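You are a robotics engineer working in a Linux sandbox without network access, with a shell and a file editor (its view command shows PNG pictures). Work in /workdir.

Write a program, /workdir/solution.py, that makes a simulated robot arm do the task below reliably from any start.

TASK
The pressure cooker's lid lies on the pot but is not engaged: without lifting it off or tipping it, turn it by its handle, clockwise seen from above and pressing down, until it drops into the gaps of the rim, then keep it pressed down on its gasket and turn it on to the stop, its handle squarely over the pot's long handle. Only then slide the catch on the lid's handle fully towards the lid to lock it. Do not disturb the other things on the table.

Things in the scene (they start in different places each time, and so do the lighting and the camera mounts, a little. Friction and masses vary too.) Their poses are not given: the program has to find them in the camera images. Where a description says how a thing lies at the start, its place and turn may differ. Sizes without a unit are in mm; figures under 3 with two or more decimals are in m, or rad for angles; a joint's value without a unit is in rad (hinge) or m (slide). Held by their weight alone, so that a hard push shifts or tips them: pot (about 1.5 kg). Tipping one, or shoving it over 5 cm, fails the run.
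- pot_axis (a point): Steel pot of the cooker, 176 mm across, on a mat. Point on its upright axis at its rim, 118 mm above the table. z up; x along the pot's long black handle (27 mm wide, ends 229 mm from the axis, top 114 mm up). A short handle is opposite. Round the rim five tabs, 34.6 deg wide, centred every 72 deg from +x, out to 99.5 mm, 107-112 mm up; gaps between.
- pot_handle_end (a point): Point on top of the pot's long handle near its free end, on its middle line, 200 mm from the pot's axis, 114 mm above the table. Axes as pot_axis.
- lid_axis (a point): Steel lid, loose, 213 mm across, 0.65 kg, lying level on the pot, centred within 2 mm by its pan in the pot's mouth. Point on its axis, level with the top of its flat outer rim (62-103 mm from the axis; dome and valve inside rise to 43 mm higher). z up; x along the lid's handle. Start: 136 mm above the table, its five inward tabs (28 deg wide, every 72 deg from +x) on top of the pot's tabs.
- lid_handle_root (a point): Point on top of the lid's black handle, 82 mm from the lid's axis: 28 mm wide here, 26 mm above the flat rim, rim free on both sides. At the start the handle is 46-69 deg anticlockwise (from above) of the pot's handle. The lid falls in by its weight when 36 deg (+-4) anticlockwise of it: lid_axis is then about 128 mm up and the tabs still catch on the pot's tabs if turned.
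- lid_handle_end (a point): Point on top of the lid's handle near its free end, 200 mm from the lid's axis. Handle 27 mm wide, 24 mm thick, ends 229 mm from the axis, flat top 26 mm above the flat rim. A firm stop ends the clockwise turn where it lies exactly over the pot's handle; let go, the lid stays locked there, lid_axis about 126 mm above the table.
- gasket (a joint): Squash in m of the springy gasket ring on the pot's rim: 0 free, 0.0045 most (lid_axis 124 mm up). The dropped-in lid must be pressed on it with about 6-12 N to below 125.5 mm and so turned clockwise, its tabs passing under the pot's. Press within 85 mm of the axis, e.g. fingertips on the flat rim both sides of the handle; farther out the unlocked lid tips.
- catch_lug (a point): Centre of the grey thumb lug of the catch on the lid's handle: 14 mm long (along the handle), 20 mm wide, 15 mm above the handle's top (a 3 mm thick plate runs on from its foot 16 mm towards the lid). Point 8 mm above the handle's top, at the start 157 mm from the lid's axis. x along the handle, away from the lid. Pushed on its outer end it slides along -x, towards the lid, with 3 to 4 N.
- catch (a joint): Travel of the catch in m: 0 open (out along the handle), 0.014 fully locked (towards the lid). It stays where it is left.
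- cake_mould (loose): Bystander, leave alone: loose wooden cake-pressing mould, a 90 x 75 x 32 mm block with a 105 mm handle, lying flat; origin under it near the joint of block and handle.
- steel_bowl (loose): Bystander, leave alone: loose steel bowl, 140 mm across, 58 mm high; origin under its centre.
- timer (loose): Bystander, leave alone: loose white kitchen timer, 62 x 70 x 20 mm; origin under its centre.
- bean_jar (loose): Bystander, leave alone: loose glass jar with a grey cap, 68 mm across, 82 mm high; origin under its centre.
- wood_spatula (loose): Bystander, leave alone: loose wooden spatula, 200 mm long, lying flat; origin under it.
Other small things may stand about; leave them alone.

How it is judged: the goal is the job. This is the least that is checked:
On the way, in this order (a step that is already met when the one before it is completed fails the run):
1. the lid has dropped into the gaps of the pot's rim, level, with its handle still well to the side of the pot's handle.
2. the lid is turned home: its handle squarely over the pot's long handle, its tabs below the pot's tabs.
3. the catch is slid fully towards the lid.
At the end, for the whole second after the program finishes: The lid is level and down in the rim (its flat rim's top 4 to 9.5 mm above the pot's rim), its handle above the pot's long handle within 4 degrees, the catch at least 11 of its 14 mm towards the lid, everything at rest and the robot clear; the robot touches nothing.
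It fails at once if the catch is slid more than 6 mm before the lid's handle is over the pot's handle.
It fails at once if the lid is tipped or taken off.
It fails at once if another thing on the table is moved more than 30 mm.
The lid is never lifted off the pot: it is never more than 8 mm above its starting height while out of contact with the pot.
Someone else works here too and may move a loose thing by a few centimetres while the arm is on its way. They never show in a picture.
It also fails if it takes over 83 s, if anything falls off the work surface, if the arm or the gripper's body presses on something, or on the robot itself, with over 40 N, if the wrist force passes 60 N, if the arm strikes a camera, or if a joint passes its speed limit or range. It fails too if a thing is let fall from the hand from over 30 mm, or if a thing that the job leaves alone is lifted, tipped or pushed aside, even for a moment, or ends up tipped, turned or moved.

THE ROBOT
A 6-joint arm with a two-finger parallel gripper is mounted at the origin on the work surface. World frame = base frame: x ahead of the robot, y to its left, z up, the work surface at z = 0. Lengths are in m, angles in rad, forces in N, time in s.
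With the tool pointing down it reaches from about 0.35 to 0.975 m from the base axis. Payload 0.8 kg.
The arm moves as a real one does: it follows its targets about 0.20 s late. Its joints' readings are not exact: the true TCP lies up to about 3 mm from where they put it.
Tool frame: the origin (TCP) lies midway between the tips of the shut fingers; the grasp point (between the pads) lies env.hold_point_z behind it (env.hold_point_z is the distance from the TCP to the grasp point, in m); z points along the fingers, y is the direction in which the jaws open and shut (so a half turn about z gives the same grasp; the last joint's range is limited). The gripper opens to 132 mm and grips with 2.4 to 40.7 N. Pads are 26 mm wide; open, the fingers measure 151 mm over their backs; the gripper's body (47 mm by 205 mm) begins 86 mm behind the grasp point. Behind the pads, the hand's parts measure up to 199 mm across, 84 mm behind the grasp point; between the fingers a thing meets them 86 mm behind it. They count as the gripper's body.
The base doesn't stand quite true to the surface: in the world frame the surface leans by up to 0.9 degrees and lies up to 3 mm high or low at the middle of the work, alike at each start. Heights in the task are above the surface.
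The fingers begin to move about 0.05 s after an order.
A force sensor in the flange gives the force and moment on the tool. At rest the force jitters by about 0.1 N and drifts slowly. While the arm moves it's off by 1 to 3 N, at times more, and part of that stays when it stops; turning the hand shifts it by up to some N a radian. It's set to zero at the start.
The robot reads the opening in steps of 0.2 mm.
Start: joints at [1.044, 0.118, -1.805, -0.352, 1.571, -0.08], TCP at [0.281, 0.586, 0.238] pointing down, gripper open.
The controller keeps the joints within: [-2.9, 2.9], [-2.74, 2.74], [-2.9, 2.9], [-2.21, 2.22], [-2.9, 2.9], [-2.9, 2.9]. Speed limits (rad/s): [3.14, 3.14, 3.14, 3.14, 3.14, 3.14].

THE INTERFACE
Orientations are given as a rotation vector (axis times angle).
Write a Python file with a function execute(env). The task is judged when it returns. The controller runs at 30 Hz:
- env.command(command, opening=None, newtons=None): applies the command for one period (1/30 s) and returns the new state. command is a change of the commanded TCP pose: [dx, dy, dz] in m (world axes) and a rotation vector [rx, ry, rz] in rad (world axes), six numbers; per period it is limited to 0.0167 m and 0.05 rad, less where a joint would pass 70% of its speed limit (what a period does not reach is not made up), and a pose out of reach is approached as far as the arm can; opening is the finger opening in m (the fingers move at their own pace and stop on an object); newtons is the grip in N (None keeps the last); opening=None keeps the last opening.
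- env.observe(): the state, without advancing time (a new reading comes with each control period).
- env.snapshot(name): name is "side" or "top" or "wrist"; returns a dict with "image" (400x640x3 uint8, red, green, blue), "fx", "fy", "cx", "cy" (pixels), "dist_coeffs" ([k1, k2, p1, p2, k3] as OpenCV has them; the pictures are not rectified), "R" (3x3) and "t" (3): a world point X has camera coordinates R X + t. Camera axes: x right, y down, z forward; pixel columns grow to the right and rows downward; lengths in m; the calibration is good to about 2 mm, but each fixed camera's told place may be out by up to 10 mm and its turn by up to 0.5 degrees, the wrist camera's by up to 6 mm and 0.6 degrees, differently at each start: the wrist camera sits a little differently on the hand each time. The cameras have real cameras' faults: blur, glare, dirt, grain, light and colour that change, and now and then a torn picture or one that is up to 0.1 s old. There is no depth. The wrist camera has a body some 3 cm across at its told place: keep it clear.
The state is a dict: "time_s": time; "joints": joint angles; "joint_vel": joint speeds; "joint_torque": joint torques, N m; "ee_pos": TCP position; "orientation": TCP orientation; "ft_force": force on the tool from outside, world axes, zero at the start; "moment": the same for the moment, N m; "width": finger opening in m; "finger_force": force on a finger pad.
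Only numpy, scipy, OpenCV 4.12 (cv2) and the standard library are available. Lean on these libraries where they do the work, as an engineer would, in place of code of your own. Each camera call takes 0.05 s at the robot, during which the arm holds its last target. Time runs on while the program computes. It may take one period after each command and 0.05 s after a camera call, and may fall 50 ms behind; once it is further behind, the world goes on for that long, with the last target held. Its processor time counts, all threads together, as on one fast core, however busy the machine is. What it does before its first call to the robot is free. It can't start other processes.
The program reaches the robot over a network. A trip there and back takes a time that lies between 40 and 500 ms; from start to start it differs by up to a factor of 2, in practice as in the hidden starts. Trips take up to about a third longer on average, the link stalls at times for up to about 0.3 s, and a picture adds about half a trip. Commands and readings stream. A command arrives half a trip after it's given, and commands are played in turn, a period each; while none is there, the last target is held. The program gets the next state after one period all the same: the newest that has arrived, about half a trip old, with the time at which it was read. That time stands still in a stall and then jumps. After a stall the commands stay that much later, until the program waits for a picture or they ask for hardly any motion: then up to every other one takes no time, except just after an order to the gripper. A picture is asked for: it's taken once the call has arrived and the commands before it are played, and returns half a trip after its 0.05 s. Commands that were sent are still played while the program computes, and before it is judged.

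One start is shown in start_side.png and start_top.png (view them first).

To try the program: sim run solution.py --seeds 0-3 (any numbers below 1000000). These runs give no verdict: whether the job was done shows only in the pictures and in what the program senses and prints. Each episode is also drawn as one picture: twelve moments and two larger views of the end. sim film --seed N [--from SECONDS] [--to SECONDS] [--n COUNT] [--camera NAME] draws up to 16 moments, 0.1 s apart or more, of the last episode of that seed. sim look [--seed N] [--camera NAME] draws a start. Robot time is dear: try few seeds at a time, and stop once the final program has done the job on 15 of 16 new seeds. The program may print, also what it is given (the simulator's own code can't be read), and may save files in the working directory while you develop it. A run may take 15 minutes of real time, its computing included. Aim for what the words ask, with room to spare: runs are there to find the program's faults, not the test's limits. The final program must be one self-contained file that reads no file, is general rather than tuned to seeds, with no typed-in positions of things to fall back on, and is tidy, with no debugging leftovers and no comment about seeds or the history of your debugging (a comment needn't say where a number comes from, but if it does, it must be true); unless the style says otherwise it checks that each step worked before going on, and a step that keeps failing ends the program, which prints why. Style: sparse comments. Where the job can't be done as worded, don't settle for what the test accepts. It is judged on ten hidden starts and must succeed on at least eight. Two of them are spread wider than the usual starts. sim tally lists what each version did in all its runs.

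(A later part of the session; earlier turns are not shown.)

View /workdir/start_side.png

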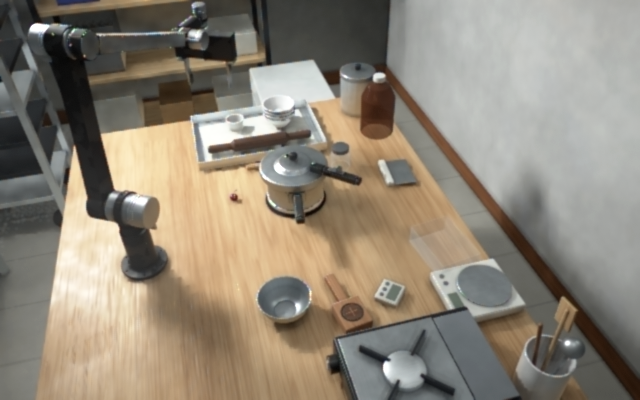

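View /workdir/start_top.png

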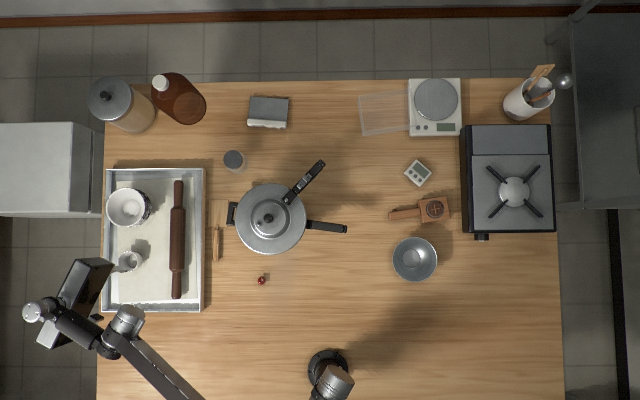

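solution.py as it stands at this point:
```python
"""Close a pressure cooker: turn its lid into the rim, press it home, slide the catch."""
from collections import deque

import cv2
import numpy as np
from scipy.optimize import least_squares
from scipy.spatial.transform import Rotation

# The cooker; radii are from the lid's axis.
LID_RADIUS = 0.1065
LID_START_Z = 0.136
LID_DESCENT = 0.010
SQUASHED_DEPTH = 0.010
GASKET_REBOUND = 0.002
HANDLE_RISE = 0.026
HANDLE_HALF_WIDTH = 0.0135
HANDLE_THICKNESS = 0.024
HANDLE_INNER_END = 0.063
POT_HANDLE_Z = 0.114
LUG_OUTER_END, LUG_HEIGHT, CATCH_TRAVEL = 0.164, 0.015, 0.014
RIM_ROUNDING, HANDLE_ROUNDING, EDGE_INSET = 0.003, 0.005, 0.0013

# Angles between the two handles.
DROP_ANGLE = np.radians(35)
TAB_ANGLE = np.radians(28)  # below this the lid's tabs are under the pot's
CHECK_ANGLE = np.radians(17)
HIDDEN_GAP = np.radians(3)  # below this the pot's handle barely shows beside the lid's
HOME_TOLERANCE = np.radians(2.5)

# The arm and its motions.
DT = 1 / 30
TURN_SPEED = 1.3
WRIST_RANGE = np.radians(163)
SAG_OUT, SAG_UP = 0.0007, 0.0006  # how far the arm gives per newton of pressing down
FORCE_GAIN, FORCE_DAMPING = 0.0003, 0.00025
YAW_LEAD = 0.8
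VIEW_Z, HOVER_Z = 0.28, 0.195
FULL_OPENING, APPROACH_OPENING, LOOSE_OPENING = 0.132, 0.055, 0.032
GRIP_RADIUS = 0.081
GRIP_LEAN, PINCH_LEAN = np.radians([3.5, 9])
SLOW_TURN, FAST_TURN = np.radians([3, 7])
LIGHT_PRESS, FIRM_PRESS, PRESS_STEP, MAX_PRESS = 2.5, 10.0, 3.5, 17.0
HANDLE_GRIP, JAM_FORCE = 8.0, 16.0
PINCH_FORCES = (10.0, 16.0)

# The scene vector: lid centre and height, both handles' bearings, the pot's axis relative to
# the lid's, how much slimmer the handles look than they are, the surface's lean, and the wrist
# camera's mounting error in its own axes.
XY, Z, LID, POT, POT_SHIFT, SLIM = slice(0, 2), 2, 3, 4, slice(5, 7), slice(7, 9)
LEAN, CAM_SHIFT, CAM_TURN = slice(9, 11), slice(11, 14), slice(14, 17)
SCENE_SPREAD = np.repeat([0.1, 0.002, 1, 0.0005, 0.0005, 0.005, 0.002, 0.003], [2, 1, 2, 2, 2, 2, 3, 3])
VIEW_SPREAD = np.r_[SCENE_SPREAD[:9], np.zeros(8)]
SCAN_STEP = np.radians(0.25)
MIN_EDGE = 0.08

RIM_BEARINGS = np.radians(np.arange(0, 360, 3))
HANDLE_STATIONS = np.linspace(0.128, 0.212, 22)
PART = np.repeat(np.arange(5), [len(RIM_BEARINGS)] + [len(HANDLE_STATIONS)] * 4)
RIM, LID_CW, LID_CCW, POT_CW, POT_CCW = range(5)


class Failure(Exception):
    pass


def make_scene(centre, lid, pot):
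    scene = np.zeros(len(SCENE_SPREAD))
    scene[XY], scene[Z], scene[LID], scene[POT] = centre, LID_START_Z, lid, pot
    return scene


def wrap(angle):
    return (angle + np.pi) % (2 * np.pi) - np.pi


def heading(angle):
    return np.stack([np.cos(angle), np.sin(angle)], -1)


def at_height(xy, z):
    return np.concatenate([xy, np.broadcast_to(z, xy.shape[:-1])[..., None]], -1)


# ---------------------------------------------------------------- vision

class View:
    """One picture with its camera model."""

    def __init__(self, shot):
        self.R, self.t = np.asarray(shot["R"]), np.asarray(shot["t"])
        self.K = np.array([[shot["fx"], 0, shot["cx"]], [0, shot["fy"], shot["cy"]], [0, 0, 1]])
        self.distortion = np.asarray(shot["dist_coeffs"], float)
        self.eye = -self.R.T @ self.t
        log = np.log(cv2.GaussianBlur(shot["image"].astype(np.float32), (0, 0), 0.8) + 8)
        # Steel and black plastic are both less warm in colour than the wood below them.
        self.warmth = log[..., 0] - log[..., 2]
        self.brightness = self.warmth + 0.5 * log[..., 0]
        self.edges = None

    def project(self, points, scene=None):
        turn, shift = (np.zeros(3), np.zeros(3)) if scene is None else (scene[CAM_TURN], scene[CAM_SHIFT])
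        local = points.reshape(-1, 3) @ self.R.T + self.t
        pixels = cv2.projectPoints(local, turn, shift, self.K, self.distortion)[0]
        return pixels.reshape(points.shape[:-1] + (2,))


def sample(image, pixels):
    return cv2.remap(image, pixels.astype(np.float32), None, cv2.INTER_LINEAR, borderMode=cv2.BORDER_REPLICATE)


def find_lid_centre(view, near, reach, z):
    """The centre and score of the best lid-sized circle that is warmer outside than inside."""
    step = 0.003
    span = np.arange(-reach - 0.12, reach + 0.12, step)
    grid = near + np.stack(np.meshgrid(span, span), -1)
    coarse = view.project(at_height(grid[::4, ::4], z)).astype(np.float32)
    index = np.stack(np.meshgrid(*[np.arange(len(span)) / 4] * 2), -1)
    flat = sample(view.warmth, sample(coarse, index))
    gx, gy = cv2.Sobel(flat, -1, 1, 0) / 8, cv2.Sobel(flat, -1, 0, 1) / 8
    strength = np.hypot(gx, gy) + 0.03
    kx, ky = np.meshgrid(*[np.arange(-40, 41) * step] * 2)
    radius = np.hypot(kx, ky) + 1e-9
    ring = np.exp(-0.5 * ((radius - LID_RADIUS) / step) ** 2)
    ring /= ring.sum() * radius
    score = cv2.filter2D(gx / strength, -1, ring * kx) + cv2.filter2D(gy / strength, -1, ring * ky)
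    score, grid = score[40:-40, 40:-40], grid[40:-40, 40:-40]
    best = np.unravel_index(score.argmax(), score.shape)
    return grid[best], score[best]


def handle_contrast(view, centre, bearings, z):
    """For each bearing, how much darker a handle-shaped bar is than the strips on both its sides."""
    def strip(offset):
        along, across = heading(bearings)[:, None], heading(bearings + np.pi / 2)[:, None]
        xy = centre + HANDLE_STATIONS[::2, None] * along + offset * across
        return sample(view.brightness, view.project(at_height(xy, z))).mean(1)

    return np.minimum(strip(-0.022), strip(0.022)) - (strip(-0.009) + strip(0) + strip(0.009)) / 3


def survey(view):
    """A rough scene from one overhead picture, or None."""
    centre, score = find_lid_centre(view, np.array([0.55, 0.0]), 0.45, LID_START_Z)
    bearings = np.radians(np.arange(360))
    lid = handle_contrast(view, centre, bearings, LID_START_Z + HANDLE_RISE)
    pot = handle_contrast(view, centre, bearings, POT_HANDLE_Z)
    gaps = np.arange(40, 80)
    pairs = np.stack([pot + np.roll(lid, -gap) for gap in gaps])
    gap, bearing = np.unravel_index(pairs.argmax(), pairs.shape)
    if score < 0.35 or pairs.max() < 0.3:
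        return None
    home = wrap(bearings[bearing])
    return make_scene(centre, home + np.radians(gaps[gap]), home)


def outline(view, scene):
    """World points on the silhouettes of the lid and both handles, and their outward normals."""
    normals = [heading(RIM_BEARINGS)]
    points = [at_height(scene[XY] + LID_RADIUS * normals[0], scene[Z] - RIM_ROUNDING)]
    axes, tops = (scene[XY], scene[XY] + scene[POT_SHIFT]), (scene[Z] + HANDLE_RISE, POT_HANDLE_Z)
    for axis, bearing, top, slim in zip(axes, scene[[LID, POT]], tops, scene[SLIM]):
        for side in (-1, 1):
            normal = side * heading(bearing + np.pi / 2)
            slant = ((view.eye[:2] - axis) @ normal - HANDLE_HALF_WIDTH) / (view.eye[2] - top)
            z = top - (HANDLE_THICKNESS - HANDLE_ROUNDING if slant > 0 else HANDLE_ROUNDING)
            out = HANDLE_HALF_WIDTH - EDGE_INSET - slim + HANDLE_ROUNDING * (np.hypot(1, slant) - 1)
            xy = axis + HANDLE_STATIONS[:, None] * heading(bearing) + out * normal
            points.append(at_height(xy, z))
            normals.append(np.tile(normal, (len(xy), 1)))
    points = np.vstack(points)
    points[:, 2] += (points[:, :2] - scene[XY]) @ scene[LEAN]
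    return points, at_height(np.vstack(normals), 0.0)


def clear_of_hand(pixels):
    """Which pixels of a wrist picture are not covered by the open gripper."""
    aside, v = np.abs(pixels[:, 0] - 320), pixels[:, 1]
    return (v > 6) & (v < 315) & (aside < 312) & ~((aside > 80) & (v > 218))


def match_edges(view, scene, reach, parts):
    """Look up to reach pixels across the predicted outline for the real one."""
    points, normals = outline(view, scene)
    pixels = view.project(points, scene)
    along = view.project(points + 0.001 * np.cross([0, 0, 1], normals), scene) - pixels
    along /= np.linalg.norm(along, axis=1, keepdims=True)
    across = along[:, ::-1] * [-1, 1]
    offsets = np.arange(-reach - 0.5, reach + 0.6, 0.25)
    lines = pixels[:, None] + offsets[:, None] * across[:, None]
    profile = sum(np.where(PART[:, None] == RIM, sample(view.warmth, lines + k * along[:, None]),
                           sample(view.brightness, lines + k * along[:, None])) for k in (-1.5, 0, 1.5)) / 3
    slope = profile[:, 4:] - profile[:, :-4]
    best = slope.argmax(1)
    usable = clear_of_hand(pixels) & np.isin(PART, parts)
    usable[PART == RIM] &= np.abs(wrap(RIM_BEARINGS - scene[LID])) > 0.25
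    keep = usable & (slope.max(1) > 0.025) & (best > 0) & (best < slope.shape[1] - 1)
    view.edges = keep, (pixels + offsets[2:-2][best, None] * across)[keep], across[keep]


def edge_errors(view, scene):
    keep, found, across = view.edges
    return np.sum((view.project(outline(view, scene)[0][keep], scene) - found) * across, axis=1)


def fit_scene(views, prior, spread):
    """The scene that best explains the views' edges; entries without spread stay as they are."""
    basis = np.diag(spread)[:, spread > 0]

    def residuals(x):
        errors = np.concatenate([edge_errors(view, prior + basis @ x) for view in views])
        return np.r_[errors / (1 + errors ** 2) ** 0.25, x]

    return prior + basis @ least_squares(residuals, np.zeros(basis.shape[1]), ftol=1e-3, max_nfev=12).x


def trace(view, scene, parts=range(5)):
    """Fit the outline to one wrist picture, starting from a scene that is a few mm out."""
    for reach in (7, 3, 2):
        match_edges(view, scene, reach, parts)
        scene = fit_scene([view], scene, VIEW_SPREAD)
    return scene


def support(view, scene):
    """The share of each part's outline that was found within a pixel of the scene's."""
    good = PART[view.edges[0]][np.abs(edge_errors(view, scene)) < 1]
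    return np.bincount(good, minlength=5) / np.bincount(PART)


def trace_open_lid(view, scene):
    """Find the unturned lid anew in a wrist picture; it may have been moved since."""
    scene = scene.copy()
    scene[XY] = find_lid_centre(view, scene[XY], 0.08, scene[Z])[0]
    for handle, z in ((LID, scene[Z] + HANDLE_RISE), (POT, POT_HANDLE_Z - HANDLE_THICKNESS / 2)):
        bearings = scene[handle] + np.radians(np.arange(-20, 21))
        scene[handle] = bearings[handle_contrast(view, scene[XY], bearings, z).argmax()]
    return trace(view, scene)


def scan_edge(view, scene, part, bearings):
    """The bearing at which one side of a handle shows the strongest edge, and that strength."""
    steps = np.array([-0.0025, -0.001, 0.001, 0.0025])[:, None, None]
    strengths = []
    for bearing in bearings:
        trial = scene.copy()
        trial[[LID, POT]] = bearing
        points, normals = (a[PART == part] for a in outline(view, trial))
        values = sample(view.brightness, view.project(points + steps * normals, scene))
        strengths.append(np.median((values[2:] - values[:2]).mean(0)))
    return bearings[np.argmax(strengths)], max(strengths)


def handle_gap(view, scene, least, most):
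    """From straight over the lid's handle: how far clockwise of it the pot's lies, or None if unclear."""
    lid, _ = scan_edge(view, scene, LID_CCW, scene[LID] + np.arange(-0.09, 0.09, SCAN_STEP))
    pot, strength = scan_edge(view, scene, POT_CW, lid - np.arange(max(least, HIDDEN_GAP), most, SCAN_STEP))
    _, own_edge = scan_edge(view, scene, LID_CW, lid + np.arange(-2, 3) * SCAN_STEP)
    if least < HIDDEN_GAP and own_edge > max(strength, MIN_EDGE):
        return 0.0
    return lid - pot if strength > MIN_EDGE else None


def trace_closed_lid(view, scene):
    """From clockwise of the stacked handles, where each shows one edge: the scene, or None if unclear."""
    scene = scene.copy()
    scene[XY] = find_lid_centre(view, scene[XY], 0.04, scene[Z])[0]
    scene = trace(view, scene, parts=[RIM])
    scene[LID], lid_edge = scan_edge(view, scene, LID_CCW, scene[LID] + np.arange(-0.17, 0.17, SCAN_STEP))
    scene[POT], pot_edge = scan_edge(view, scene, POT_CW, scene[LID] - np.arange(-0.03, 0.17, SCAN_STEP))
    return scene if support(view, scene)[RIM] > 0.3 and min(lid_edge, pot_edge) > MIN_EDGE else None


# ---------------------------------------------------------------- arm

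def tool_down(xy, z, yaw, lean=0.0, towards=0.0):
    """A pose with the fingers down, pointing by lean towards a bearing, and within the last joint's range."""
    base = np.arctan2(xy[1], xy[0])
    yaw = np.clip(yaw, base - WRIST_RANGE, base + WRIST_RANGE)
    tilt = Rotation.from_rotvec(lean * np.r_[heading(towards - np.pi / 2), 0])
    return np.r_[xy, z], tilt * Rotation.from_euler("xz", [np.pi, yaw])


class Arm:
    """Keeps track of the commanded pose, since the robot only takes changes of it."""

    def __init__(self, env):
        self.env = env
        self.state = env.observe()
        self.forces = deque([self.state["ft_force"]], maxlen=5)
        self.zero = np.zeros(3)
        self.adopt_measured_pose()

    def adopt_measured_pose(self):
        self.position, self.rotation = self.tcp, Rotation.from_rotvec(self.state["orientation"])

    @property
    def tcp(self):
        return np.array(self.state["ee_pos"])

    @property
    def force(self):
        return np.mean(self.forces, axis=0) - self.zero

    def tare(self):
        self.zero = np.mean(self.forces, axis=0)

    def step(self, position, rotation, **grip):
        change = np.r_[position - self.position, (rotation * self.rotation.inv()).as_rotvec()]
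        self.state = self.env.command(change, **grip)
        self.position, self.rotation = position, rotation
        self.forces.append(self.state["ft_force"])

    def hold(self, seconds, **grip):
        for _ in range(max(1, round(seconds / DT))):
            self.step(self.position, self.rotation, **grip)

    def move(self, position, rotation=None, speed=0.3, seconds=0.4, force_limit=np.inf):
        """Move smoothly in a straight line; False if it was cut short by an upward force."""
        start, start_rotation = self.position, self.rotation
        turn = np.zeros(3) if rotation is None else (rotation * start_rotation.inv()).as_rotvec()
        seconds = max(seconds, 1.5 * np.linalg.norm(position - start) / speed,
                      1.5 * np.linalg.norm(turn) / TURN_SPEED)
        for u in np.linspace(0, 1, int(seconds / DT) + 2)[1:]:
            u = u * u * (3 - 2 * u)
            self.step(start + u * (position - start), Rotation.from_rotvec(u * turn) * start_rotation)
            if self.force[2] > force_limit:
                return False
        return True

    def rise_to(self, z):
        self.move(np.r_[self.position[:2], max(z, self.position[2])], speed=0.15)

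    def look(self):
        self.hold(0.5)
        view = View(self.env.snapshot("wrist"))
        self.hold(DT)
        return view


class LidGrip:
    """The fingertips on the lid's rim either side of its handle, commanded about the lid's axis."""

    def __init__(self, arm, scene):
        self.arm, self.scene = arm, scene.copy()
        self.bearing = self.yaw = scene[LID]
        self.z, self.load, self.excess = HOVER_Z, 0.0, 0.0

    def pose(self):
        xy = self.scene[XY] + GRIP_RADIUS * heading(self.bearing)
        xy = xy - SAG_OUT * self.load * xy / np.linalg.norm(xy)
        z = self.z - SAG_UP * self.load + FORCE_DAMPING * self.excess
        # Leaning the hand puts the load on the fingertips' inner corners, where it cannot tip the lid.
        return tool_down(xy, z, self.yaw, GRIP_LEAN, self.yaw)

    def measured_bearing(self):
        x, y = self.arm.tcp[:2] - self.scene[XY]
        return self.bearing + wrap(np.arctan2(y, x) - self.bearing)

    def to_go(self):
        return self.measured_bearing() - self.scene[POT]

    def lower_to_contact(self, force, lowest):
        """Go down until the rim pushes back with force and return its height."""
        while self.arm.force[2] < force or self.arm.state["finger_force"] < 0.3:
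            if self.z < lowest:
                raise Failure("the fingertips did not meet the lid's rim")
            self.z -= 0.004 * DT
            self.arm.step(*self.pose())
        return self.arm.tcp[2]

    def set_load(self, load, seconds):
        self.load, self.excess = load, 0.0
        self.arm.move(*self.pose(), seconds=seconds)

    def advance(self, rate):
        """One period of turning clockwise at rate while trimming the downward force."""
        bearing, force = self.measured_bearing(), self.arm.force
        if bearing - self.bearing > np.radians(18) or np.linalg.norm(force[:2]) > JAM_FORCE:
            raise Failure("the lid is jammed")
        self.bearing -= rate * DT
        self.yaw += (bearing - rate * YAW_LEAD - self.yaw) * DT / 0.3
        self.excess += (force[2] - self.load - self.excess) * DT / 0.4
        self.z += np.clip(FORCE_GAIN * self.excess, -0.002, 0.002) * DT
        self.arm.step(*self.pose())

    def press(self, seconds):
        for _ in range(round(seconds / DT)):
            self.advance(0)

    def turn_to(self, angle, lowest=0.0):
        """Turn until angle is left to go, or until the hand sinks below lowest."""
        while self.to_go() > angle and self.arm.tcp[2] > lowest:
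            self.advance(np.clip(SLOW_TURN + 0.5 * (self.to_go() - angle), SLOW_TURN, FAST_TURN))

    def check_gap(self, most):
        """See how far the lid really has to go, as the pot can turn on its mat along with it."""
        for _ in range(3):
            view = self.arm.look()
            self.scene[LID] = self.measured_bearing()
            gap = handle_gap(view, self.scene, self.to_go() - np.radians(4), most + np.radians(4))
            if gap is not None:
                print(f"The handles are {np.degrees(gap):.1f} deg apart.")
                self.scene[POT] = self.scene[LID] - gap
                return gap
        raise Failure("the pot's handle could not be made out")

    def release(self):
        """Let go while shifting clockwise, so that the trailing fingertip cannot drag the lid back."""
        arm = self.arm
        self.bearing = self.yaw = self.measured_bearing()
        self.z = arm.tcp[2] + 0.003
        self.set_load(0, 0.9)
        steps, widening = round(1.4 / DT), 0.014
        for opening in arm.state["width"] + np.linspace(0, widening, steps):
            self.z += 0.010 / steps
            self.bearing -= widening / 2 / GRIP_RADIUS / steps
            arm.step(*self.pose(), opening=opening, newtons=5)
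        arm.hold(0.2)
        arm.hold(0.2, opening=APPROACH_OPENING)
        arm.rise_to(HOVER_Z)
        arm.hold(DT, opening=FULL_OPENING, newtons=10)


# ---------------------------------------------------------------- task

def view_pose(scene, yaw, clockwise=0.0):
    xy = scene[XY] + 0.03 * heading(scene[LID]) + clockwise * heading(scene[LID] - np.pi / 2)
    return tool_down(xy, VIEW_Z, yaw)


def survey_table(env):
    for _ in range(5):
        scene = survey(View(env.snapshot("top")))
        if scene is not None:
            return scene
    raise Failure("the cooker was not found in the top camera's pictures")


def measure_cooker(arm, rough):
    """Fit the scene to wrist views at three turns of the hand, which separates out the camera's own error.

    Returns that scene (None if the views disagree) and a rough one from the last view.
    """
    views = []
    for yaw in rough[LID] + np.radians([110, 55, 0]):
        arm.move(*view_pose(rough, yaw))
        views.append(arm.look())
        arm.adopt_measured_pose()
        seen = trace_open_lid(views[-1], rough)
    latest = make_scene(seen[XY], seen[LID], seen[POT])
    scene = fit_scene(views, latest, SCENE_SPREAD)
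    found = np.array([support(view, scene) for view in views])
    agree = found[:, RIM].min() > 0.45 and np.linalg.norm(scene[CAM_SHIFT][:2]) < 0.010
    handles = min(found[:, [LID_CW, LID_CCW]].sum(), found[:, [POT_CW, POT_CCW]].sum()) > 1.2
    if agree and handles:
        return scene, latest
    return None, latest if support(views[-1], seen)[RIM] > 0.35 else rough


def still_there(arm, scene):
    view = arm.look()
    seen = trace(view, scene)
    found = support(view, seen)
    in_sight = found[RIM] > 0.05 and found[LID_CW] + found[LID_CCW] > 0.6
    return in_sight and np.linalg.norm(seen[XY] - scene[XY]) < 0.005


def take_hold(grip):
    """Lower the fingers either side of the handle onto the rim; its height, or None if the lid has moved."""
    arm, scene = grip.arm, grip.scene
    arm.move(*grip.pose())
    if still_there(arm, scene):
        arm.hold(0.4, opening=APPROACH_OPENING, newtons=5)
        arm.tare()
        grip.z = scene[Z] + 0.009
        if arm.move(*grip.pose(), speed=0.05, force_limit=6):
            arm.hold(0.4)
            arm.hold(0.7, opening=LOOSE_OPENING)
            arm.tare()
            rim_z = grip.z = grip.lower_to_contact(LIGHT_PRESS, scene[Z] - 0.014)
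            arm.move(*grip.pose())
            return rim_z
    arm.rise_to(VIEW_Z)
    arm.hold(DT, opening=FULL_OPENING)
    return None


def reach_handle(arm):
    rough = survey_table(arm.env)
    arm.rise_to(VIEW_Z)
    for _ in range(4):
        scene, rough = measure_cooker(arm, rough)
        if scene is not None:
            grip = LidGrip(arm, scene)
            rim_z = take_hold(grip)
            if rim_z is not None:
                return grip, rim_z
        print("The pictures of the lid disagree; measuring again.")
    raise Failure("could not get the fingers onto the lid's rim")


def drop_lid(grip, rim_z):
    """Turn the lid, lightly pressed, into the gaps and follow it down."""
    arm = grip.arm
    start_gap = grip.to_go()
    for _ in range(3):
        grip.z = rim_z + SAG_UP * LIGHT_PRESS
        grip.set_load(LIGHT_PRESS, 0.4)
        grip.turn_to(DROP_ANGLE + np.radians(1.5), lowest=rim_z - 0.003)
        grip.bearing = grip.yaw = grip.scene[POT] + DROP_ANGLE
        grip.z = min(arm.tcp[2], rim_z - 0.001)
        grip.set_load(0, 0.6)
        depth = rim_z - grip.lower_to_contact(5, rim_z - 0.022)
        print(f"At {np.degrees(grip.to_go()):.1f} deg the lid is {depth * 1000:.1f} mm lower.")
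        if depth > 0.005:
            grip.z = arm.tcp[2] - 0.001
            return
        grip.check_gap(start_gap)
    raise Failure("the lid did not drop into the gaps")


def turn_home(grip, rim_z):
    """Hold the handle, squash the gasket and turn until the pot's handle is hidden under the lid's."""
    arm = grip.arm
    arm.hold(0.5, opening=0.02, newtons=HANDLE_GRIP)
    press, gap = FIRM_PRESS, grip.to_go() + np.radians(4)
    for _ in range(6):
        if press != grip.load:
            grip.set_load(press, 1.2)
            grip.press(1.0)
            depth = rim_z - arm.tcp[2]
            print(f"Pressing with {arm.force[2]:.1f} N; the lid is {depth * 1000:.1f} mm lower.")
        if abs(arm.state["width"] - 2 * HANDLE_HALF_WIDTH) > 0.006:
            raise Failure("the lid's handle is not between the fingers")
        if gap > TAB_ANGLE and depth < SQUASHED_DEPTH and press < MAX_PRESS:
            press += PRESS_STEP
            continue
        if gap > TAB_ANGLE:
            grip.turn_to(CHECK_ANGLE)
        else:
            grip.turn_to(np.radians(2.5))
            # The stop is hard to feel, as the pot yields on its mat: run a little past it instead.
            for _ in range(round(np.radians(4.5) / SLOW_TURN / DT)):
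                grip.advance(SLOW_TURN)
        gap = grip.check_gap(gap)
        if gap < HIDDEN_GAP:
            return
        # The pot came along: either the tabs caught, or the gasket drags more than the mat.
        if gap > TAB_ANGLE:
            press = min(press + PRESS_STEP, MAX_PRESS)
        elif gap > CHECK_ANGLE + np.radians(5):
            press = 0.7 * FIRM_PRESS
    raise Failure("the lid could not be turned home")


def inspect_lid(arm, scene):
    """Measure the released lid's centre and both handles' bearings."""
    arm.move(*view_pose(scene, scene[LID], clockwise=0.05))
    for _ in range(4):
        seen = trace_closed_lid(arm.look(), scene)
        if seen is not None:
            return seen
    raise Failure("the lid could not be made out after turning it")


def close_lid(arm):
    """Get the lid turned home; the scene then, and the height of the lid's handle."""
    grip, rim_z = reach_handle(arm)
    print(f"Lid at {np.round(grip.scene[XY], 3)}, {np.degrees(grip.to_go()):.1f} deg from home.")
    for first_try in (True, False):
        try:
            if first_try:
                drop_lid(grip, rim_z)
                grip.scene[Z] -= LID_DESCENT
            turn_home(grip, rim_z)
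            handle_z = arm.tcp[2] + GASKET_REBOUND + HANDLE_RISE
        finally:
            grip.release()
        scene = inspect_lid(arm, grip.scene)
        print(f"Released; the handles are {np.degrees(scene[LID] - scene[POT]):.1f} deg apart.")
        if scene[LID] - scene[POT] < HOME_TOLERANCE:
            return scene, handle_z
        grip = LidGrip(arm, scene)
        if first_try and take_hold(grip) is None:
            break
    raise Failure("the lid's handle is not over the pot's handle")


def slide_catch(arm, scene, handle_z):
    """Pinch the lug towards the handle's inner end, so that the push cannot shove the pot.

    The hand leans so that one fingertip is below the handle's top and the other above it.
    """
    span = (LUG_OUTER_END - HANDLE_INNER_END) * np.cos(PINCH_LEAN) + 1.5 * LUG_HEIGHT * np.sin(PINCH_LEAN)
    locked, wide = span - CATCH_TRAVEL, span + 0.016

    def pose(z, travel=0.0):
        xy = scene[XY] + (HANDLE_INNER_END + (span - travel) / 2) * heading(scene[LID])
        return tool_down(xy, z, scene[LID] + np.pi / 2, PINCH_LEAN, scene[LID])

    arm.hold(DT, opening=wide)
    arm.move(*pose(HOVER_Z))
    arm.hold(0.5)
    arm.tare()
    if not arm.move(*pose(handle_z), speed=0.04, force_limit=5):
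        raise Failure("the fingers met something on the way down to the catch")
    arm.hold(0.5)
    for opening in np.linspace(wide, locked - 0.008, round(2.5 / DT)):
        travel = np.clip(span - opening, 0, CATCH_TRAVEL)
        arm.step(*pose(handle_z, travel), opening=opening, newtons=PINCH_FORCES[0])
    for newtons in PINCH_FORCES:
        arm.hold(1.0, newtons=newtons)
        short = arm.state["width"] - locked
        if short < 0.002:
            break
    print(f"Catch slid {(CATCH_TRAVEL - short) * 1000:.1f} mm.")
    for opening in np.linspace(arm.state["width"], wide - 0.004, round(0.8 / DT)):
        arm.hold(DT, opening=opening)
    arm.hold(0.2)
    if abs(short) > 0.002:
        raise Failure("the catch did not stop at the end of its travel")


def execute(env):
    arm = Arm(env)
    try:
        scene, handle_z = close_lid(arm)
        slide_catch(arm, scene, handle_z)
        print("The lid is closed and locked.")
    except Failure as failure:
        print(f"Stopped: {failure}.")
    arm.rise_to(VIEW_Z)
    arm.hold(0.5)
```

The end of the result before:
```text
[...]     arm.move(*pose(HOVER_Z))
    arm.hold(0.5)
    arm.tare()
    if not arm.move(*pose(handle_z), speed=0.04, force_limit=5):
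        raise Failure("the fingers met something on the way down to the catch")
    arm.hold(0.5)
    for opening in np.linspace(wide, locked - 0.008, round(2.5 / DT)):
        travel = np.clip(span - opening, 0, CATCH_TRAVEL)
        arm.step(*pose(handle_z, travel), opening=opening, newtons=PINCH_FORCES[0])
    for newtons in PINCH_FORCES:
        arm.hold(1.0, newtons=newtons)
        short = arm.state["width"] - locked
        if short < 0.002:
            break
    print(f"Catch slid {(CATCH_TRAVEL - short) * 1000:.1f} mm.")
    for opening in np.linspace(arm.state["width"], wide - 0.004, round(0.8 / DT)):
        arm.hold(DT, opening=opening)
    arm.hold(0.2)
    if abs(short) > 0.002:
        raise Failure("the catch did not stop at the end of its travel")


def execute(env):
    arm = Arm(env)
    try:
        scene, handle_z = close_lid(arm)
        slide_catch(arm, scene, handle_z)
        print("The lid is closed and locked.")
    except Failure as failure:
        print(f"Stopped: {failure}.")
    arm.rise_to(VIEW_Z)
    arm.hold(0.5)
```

```bash
cd /workdir; sed -i 's/found\[:, RIM\].min() > 0.45/found[:, RIM].min() > 0.35/; s/^    """The fingertips on the lid.s rim either side of its handle, commanded about the lid.s axis."""/&/' solution.py; sim run solution.py --seeds 100-107 > f1.txt; sim run solution.py --seeds 108-115 > f2.txt; cat f1.txt f2.txt | grep -v "printed:" | sed 's/peaks (.*limit)://'
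```

```text
seed 100: ran (53.1 s, 0.05 s of it while the program computed)
   {'wrist_N': 10.41, 'joint_speed': 0.43}
    Lid at [0.572 0.134], 67.4 deg from home.
    At 35.7 deg the lid is 10.1 mm lower.
    Pressing with 10.1 N; the lid is 12.4 mm lower.
    The handles are 16.8 deg apart.
    The handles are 0.0 deg apart.
    Released; the handles are -1.0 deg apart.
    Catch slid 13.9 mm.
    The lid is closed and locked.
seed 101: ran (50.45 s, 0.09 s of it while the program computed)
   {'wrist_N': 10.22, 'joint_speed': 0.43}
    Lid at [0.496 0.069], 54.6 deg from home.
    At 35.5 deg the lid is 10.2 mm lower.
    Pressing with 9.7 N; the lid is 12.1 mm lower.
    The handles are 18.6 deg apart.
    The handles are 0.0 deg apart.
    Released; the handles are -0.2 deg apart.
    Catch slid 13.7 mm.
    The lid is closed and locked.
seed 102: ran (50.59 s, 0.1 s of it while the program computed)
   {'wrist_N': 10.36, 'joint_speed': 0.43}
    Lid at [ 0.452 -0.062], 59.2 deg from home.
    At 35.0 deg the lid is 10.7 mm lower.
    Pressing with 10.0 N; the lid is 12.2 mm lower.
    The handles are 17.7 deg apart.
    The handles are 0.0 deg apart.
    Released; the handles are -1.2 deg apart.
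    Catch slid 13.7 mm.
    The lid is closed and locked.
seed 103: ran (51.73 s, 0.06 s of it while the program computed)
   {'wrist_N': 10.09, 'joint_speed': 0.42}
    Lid at [ 0.494 -0.008], 60.9 deg from home.
    At 34.9 deg the lid is 10.2 mm lower.
    Pressing with 8.9 N; the lid is 11.8 mm lower.
    The handles are 17.4 deg apart.
    The handles are 0.0 deg apart.
    Released; the handles are 0.0 deg apart.
    Catch slid 13.9 mm.
    The lid is closed and locked.
seed 104: ran (49.86 s, 0.07 s of it while the program computed)
   {'wrist_N': 11.06, 'joint_speed': 0.45}
    Lid at [0.521 0.154], 55.8 deg from home.
    At 35.3 deg the lid is 10.2 mm lower.
    Pressing with 11.0 N; the lid is 12.3 mm lower.
    The handles are 17.7 deg apart.
    The handles are 0.0 deg apart.
    Released; the handles are 1.0 deg apart.
    Catch slid 13.7 mm.
    The lid is closed and locked.
seed 105: ran (51.05 s, 0.16 s of it while the program computed)
   {'wrist_N': 9.87, 'joint_speed': 0.43}
    Lid at [0.515 0.018], 58.6 deg from home.
    At 35.0 deg the lid is 9.5 mm lower.
    Pressing with 9.8 N; the lid is 12.1 mm lower.
    The handles are 18.3 deg apart.
    The handles are 0.0 deg apart.
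    Released; the handles are -0.5 deg apart.
    Catch slid 13.7 mm.
    The lid is closed and locked.
seed 106: ran (51.73 s, 0.09 s of it while the program computed)
   {'wrist_N': 10.06, 'joint_speed': 0.43}
    Lid at [ 0.541 -0.033], 51.1 deg from home.
    At 35.7 deg the lid is 11.0 mm lower.
    Pressing with 9.7 N; the lid is 12.1 mm lower.
    The handles are 18.0 deg apart.
    The handles are 0.0 deg apart.
    Released; the handles are -1.5 deg apart.
    Catch slid 13.7 mm.
    The lid is closed and locked.
seed 107: ran (52.87 s, 0.14 s of it while the program computed)
   {'wrist_N': 10.49, 'joint_speed': 0.42}
    Lid at [0.551 0.015], 68.5 deg from home.
    At 35.4 deg the lid is 11.1 mm lower.
    Pressing with 8.6 N; the lid is 12.0 mm lower.
    The handles are 17.9 deg apart.
    The handles are 0.0 deg apart.
    Released; the handles are 0.3 deg apart.
    Catch slid 13.9 mm.
    The lid is closed and locked.
seed 100 drawn, picture: /workdir/pics/film_51_100.png
seed 101 drawn, picture: /workdir/pics/film_51_101.png
seed 102 drawn, picture: /workdir/pics/film_51_102.png
seed 103 drawn, picture: /workdir/pics/film_51_103.png
seed 104 drawn, picture: /workdir/pics/film_51_104.png
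seed 105 drawn, picture: /workdir/pics/film_51_105.png
seed 106 drawn, picture: /workdir/pics/film_51_106.png
seed 107 drawn, picture: /workdir/pics/film_51_107.png
8 run
seed 108: ran (52.76 s, 0.07 s of it while the program computed)
   {'wrist_N': 10.26, 'joint_speed': 0.43}
    Lid at [0.558 0.073], 66.6 deg from home.
    At 35.6 deg the lid is 11.2 mm lower.
    Pressing with 9.6 N; the lid is 12.2 mm lower.
    The handles are 19.7 deg apart.
    The handles are 0.0 deg apart.
    Released; the handles are -1.0 deg apart.
    Catch slid 13.9 mm.
    The lid is closed and locked.
seed 109: ran (51.42 s, 0.11 s of it while the program computed)
   {'wrist_N': 10.29, 'joint_speed': 0.45}
    Lid at [0.482 0.105], 57.9 deg from home.
    At 35.8 deg the lid is 10.6 mm lower.
    Pressing with 9.0 N; the lid is 12.1 mm lower.
    The handles are 19.0 deg apart.
    The handles are 0.0 deg apart.
    Released; the handles are -0.5 deg apart.
    Catch slid 13.7 mm.
    The lid is closed and locked.
seed 110: ran (51.3 s, 0.12 s of it while the program computed)
   {'wrist_N': 10.38, 'joint_speed': 0.43}
    Lid at [0.546 0.088], 62.2 deg from home.
    At 35.0 deg the lid is 10.0 mm lower.
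    Pressing with 10.8 N; the lid is 12.1 mm lower.
    The handles are 17.4 deg apart.
    The handles are 0.0 deg apart.
    Released; the handles are -0.2 deg apart.
    Catch slid 13.7 mm.
    The lid is closed and locked.
seed 111: ran (53.12 s, 0.09 s of it while the program computed)
   {'wrist_N': 10.74, 'joint_speed': 0.43}
    Lid at [0.498 0.068], 68.3 deg from home.
    At 35.2 deg the lid is 10.3 mm lower.
    Pressing with 10.0 N; the lid is 12.1 mm lower.
    The handles are 17.1 deg apart.
    The handles are 0.0 deg apart.
    Released; the handles are 0.3 deg apart.
    Catch slid 13.9 mm.
    The lid is closed and locked.
seed 112: ran (51.43 s, 0.05 s of it while the program computed)
   {'wrist_N': 10.05, 'joint_speed': 0.44}
    Lid at [0.642 0.151], 52.7 deg from home.
    At 35.4 deg the lid is 10.4 mm lower.
    Pressing with 10.0 N; the lid is 12.3 mm lower.
    The handles are 17.4 deg apart.
    The handles are 0.0 deg apart.
    Released; the handles are -0.7 deg apart.
    Catch slid 13.7 mm.
    The lid is closed and locked.
seed 113: ran (50.82 s, 0.1 s of it while the program computed)
   {'wrist_N': 10.64, 'joint_speed': 0.43}
    Lid at [0.502 0.054], 50.9 deg from home.
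    At 35.4 deg the lid is 11.1 mm lower.
    Pressing with 8.1 N; the lid is 12.0 mm lower.
    The handles are 18.7 deg apart.
    The handles are 0.0 deg apart.
    Released; the handles are 1.0 deg apart.
    Catch slid 13.9 mm.
    The lid is closed and locked.
seed 114: ran (50.93 s, 0.1 s of it while the program computed)
   {'wrist_N': 10.17, 'joint_speed': 0.42}
    Lid at [0.452 0.017], 57.5 deg from home.
    At 34.9 deg the lid is 9.8 mm lower.
    Pressing with 9.1 N; the lid is 11.4 mm lower.
    The handles are 16.7 deg apart.
    The handles are 0.0 deg apart.
    Released; the handles are -0.7 deg apart.
    Catch slid 13.9 mm.
    The lid is closed and locked.
seed 115: ran (49.8 s, 0.07 s of it while the program computed)
   {'wrist_N': 10.26, 'joint_speed': 0.42}
    Lid at [ 0.54 -0.01], 55.0 deg from home.
    At 35.5 deg the lid is 9.8 mm lower.
    Pressing with 8.6 N; the lid is 11.8 mm lower.
    The handles are 17.5 deg apart.
    The handles are 0.0 deg apart.
    Released; the handles are 0.3 deg apart.
    Catch slid 13.9 mm.
    The lid is closed and locked.
seed 108 drawn, picture: /workdir/pics/film_59_108.png
seed 109 drawn, picture: /workdir/pics/film_59_109.png
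seed 110 drawn, picture: /workdir/pics/film_59_110.png
seed 111 drawn, picture: /workdir/pics/film_59_111.png
seed 112 drawn, picture: /workdir/pics/film_59_112.png
seed 113 drawn, picture: /workdir/pics/film_59_113.png
seed 114 drawn, picture: /workdir/pics/film_59_114.png
seed 115 drawn, picture: /workdir/pics/film_59_115.png
8 run
```

```bash
cd /workdir; python3 - <<'E'
import cv2,glob,numpy as np
I=[cv2.imread(glob.glob(f'pics/film_*_{s}.png')[0]) for s in range(100,116)]
W=[cv2.resize(i[770:1000,130:480],(480,315)) for i in I]; T=[cv2.resize(i[750:1060,700:1130],(480,346)) for i in I]
g=lambda X:np.vstack([np.hstack(X[k:k+4]) for k in range(0,16,4)])
cv2.imwrite('m.png',g(W)); cv2.imwrite('m1.png',g(T))
E
sim film --seed 108 --from 19.5 --to 24 --n 16 --camera wrist; sim tally | tail -20
```

View /workdir/m.png

View /workdir/m1.png

```text
picture: /workdir/pics/part_3_108.png
version 1, probe.py: 12 runs, on seeds 0,7-17; peak wrist force 3 N, highest fall 0 mm, largest shift of a thing to be left alone 0 mm
version 2, probe.py: 3 runs, on seeds 0-2; peak wrist force 3 N, highest fall 0 mm, largest shift of a thing to be left alone 0 mm
version 3, probe.py: 2 runs, on seeds 0-1; peak wrist force 17 N, highest fall 0 mm, largest shift of a thing to be left alone 0 mm
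version 4, dbg.py: 2 runs, on seeds 0-1; peak wrist force 16 N, highest fall 0 mm, largest shift of a thing to be left alone 0 mm
version 5, dbg.py: 4 runs, on seeds 0-3; peak wrist force 17 N, highest fall 1 mm, largest shift of a thing to be left alone 0 mm
version 6, dbg.py: 4 runs, on seeds 0-3; peak wrist force 14 N, highest fall 0 mm, largest shift of a thing to be left alone 0 mm
version 7, dbg.py: 4 runs, on seeds 1-4; peak wrist force 14 N, highest fall 0 mm, largest shift of a thing to be left alone 0 mm
version 8, dbg.py: 8 runs, on seeds 20-27; peak wrist force 14 N, highest fall 1 mm, largest shift of a thing to be left alone 0 mm
version 9, t1.py: 1 runs, on seeds 21; peak wrist force 11 N, highest fall 1 mm, largest shift of a thing to be left alone 0 mm
version 10, t2.py: 3 runs, on seeds 28-30; peak wrist force 11 N, highest fall 0 mm, largest shift of a thing to be left alone 0 mm
version 11, solution.py as it stands: 16 runs, on seeds 100-115; peak wrist force 11 N, highest fall 0 mm, largest shift of a thing to be left alone 0 mm
```

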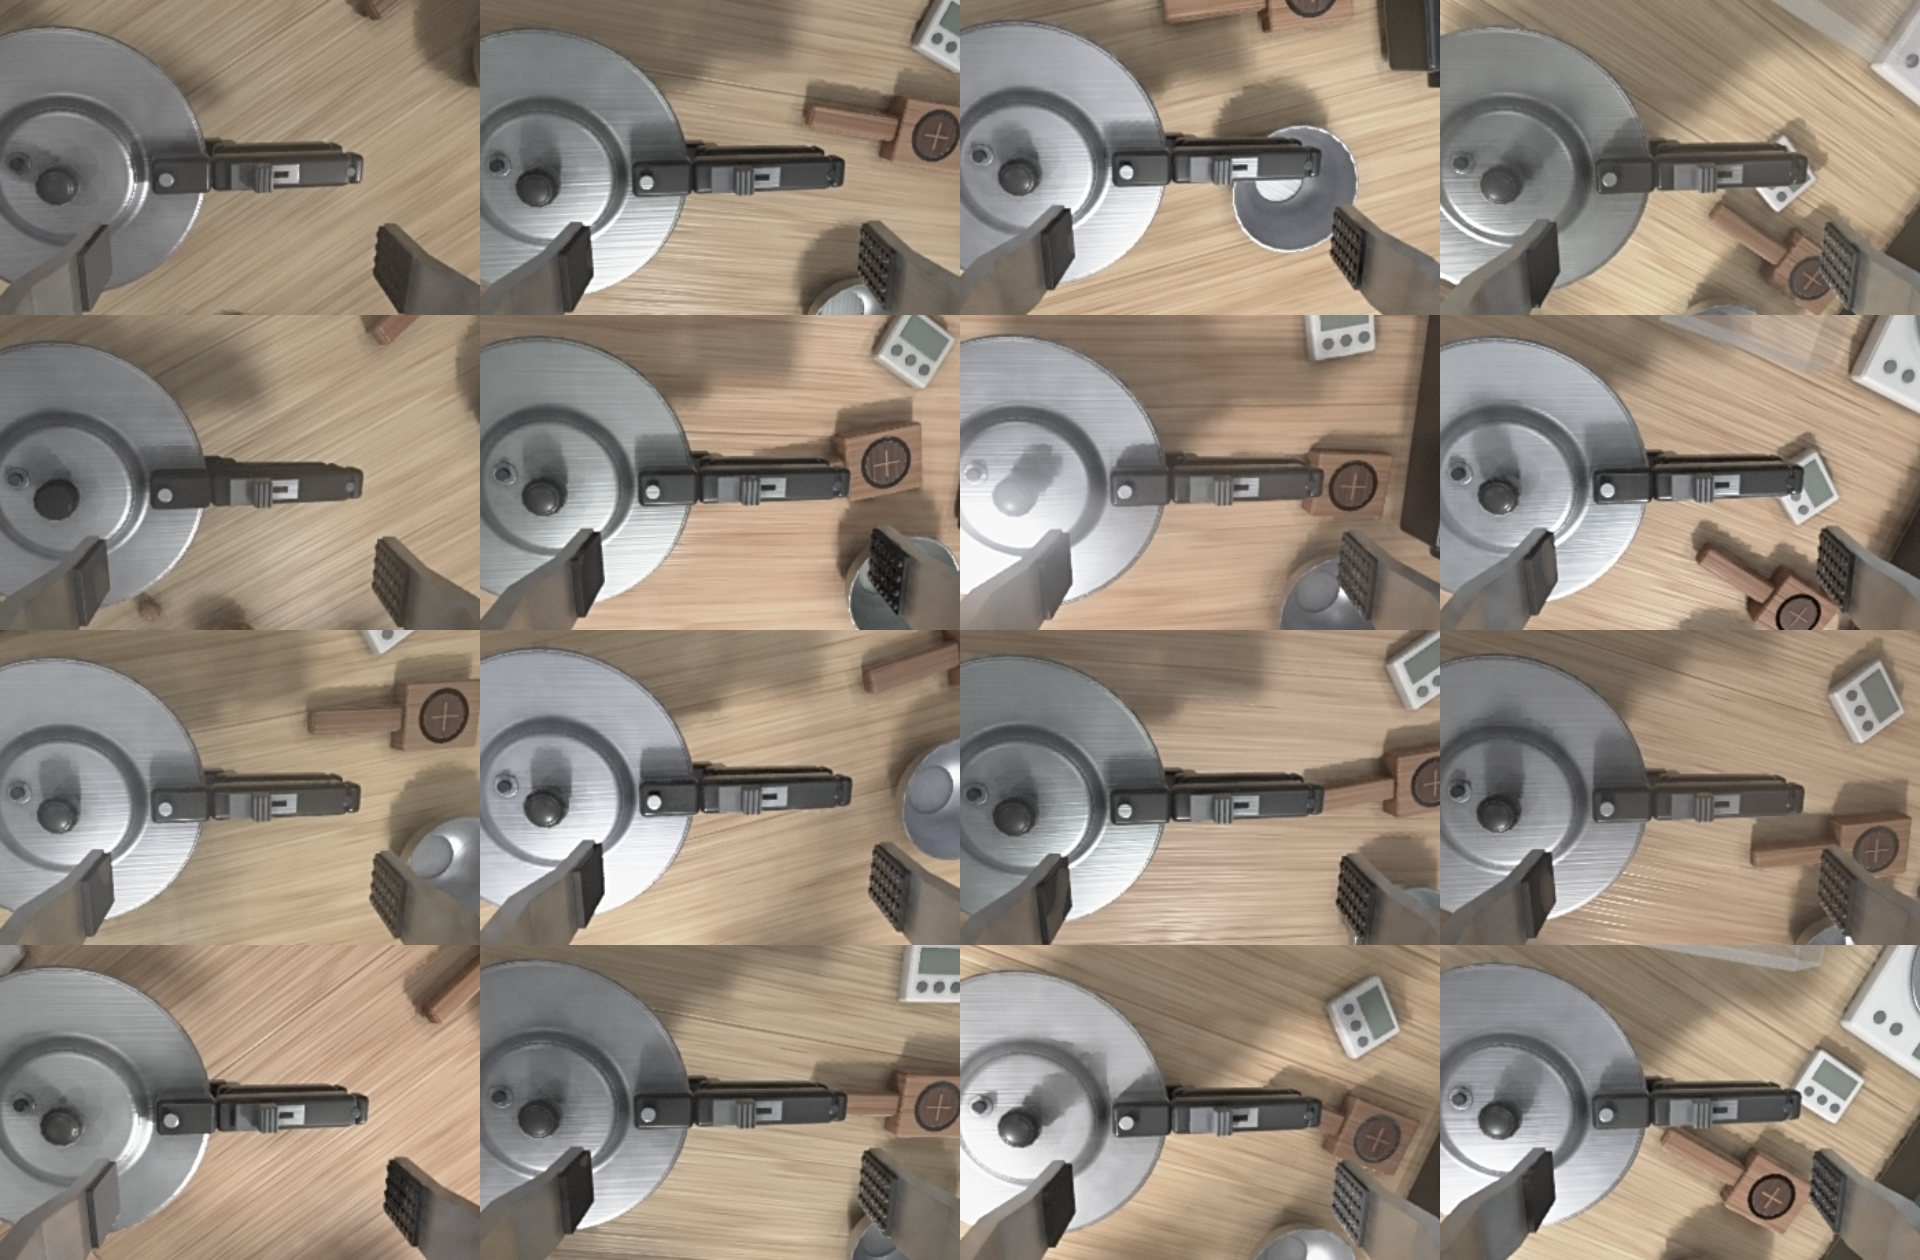

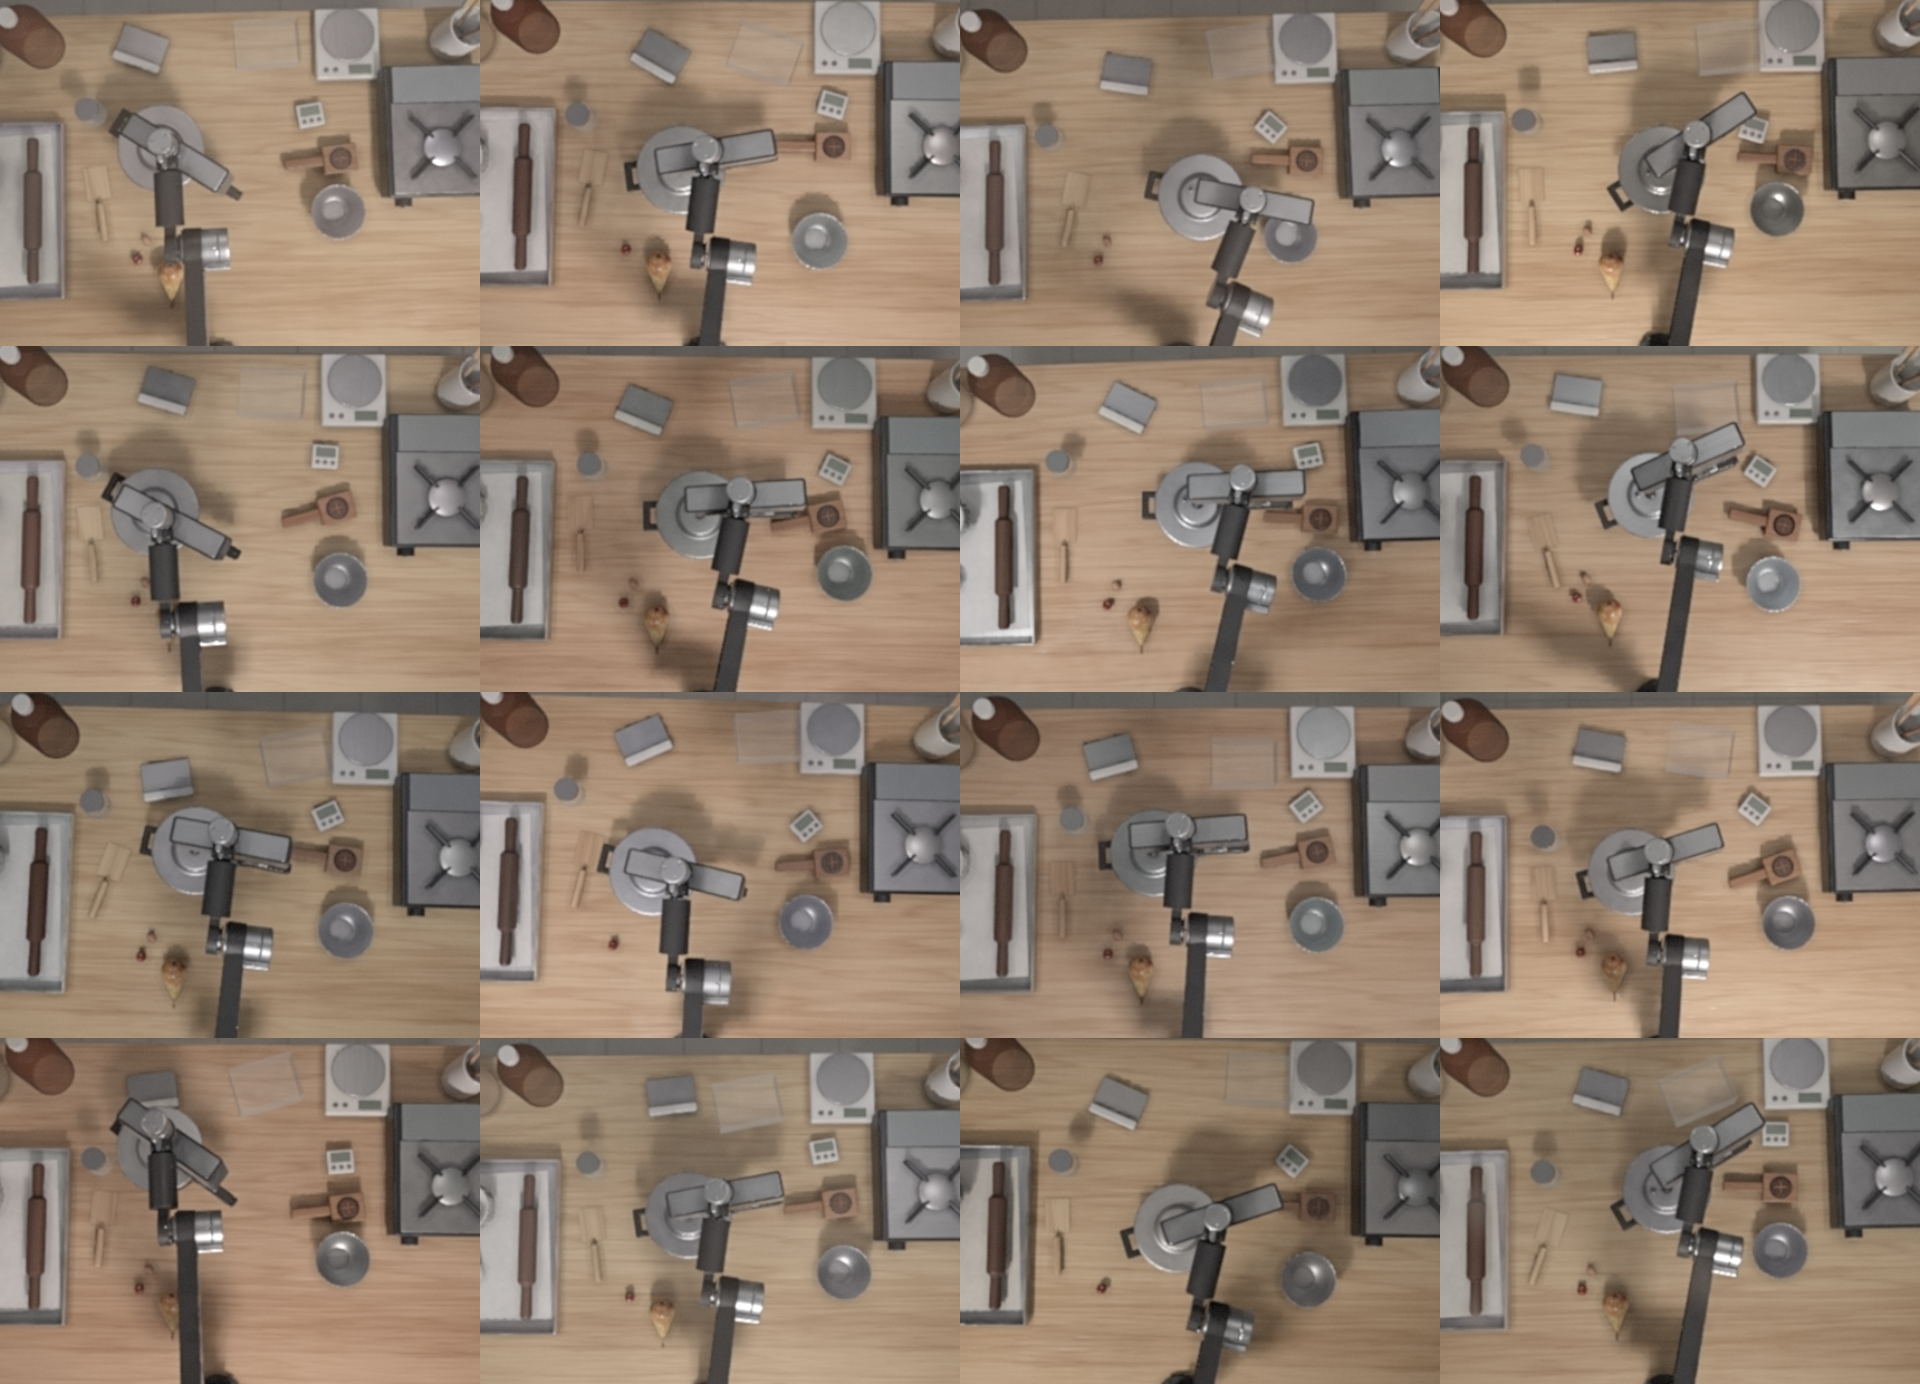

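View /workdir/pics/part_3_108.png

```bash
cd /workdir; mkdir -p dev; mv an.py ba.py dbg.py geo.py p_*.py pl*.py probe.py sh.py t1.py t2.py tv.py vis0.py m*.png *.txt data dev/; rm -rf __pycache__; ls; sim tally | tail -1
```

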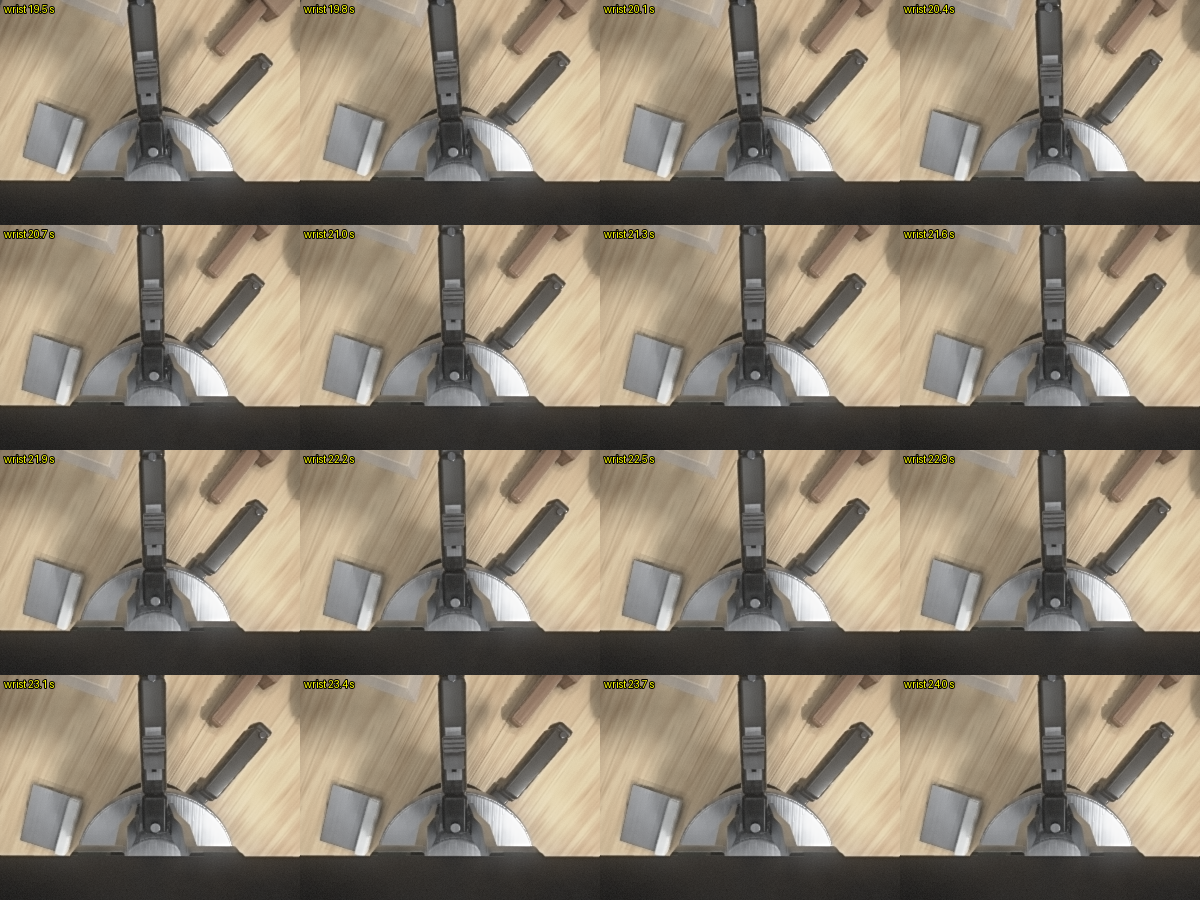

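```text
dev
pics
solution.py
start_side.png
start_top.png
version 11, solution.py as it stands: 16 runs, on seeds 100-115; peak wrist force 11 N, highest fall 0 mm, largest shift of a thing to be left alone 0 mm
```

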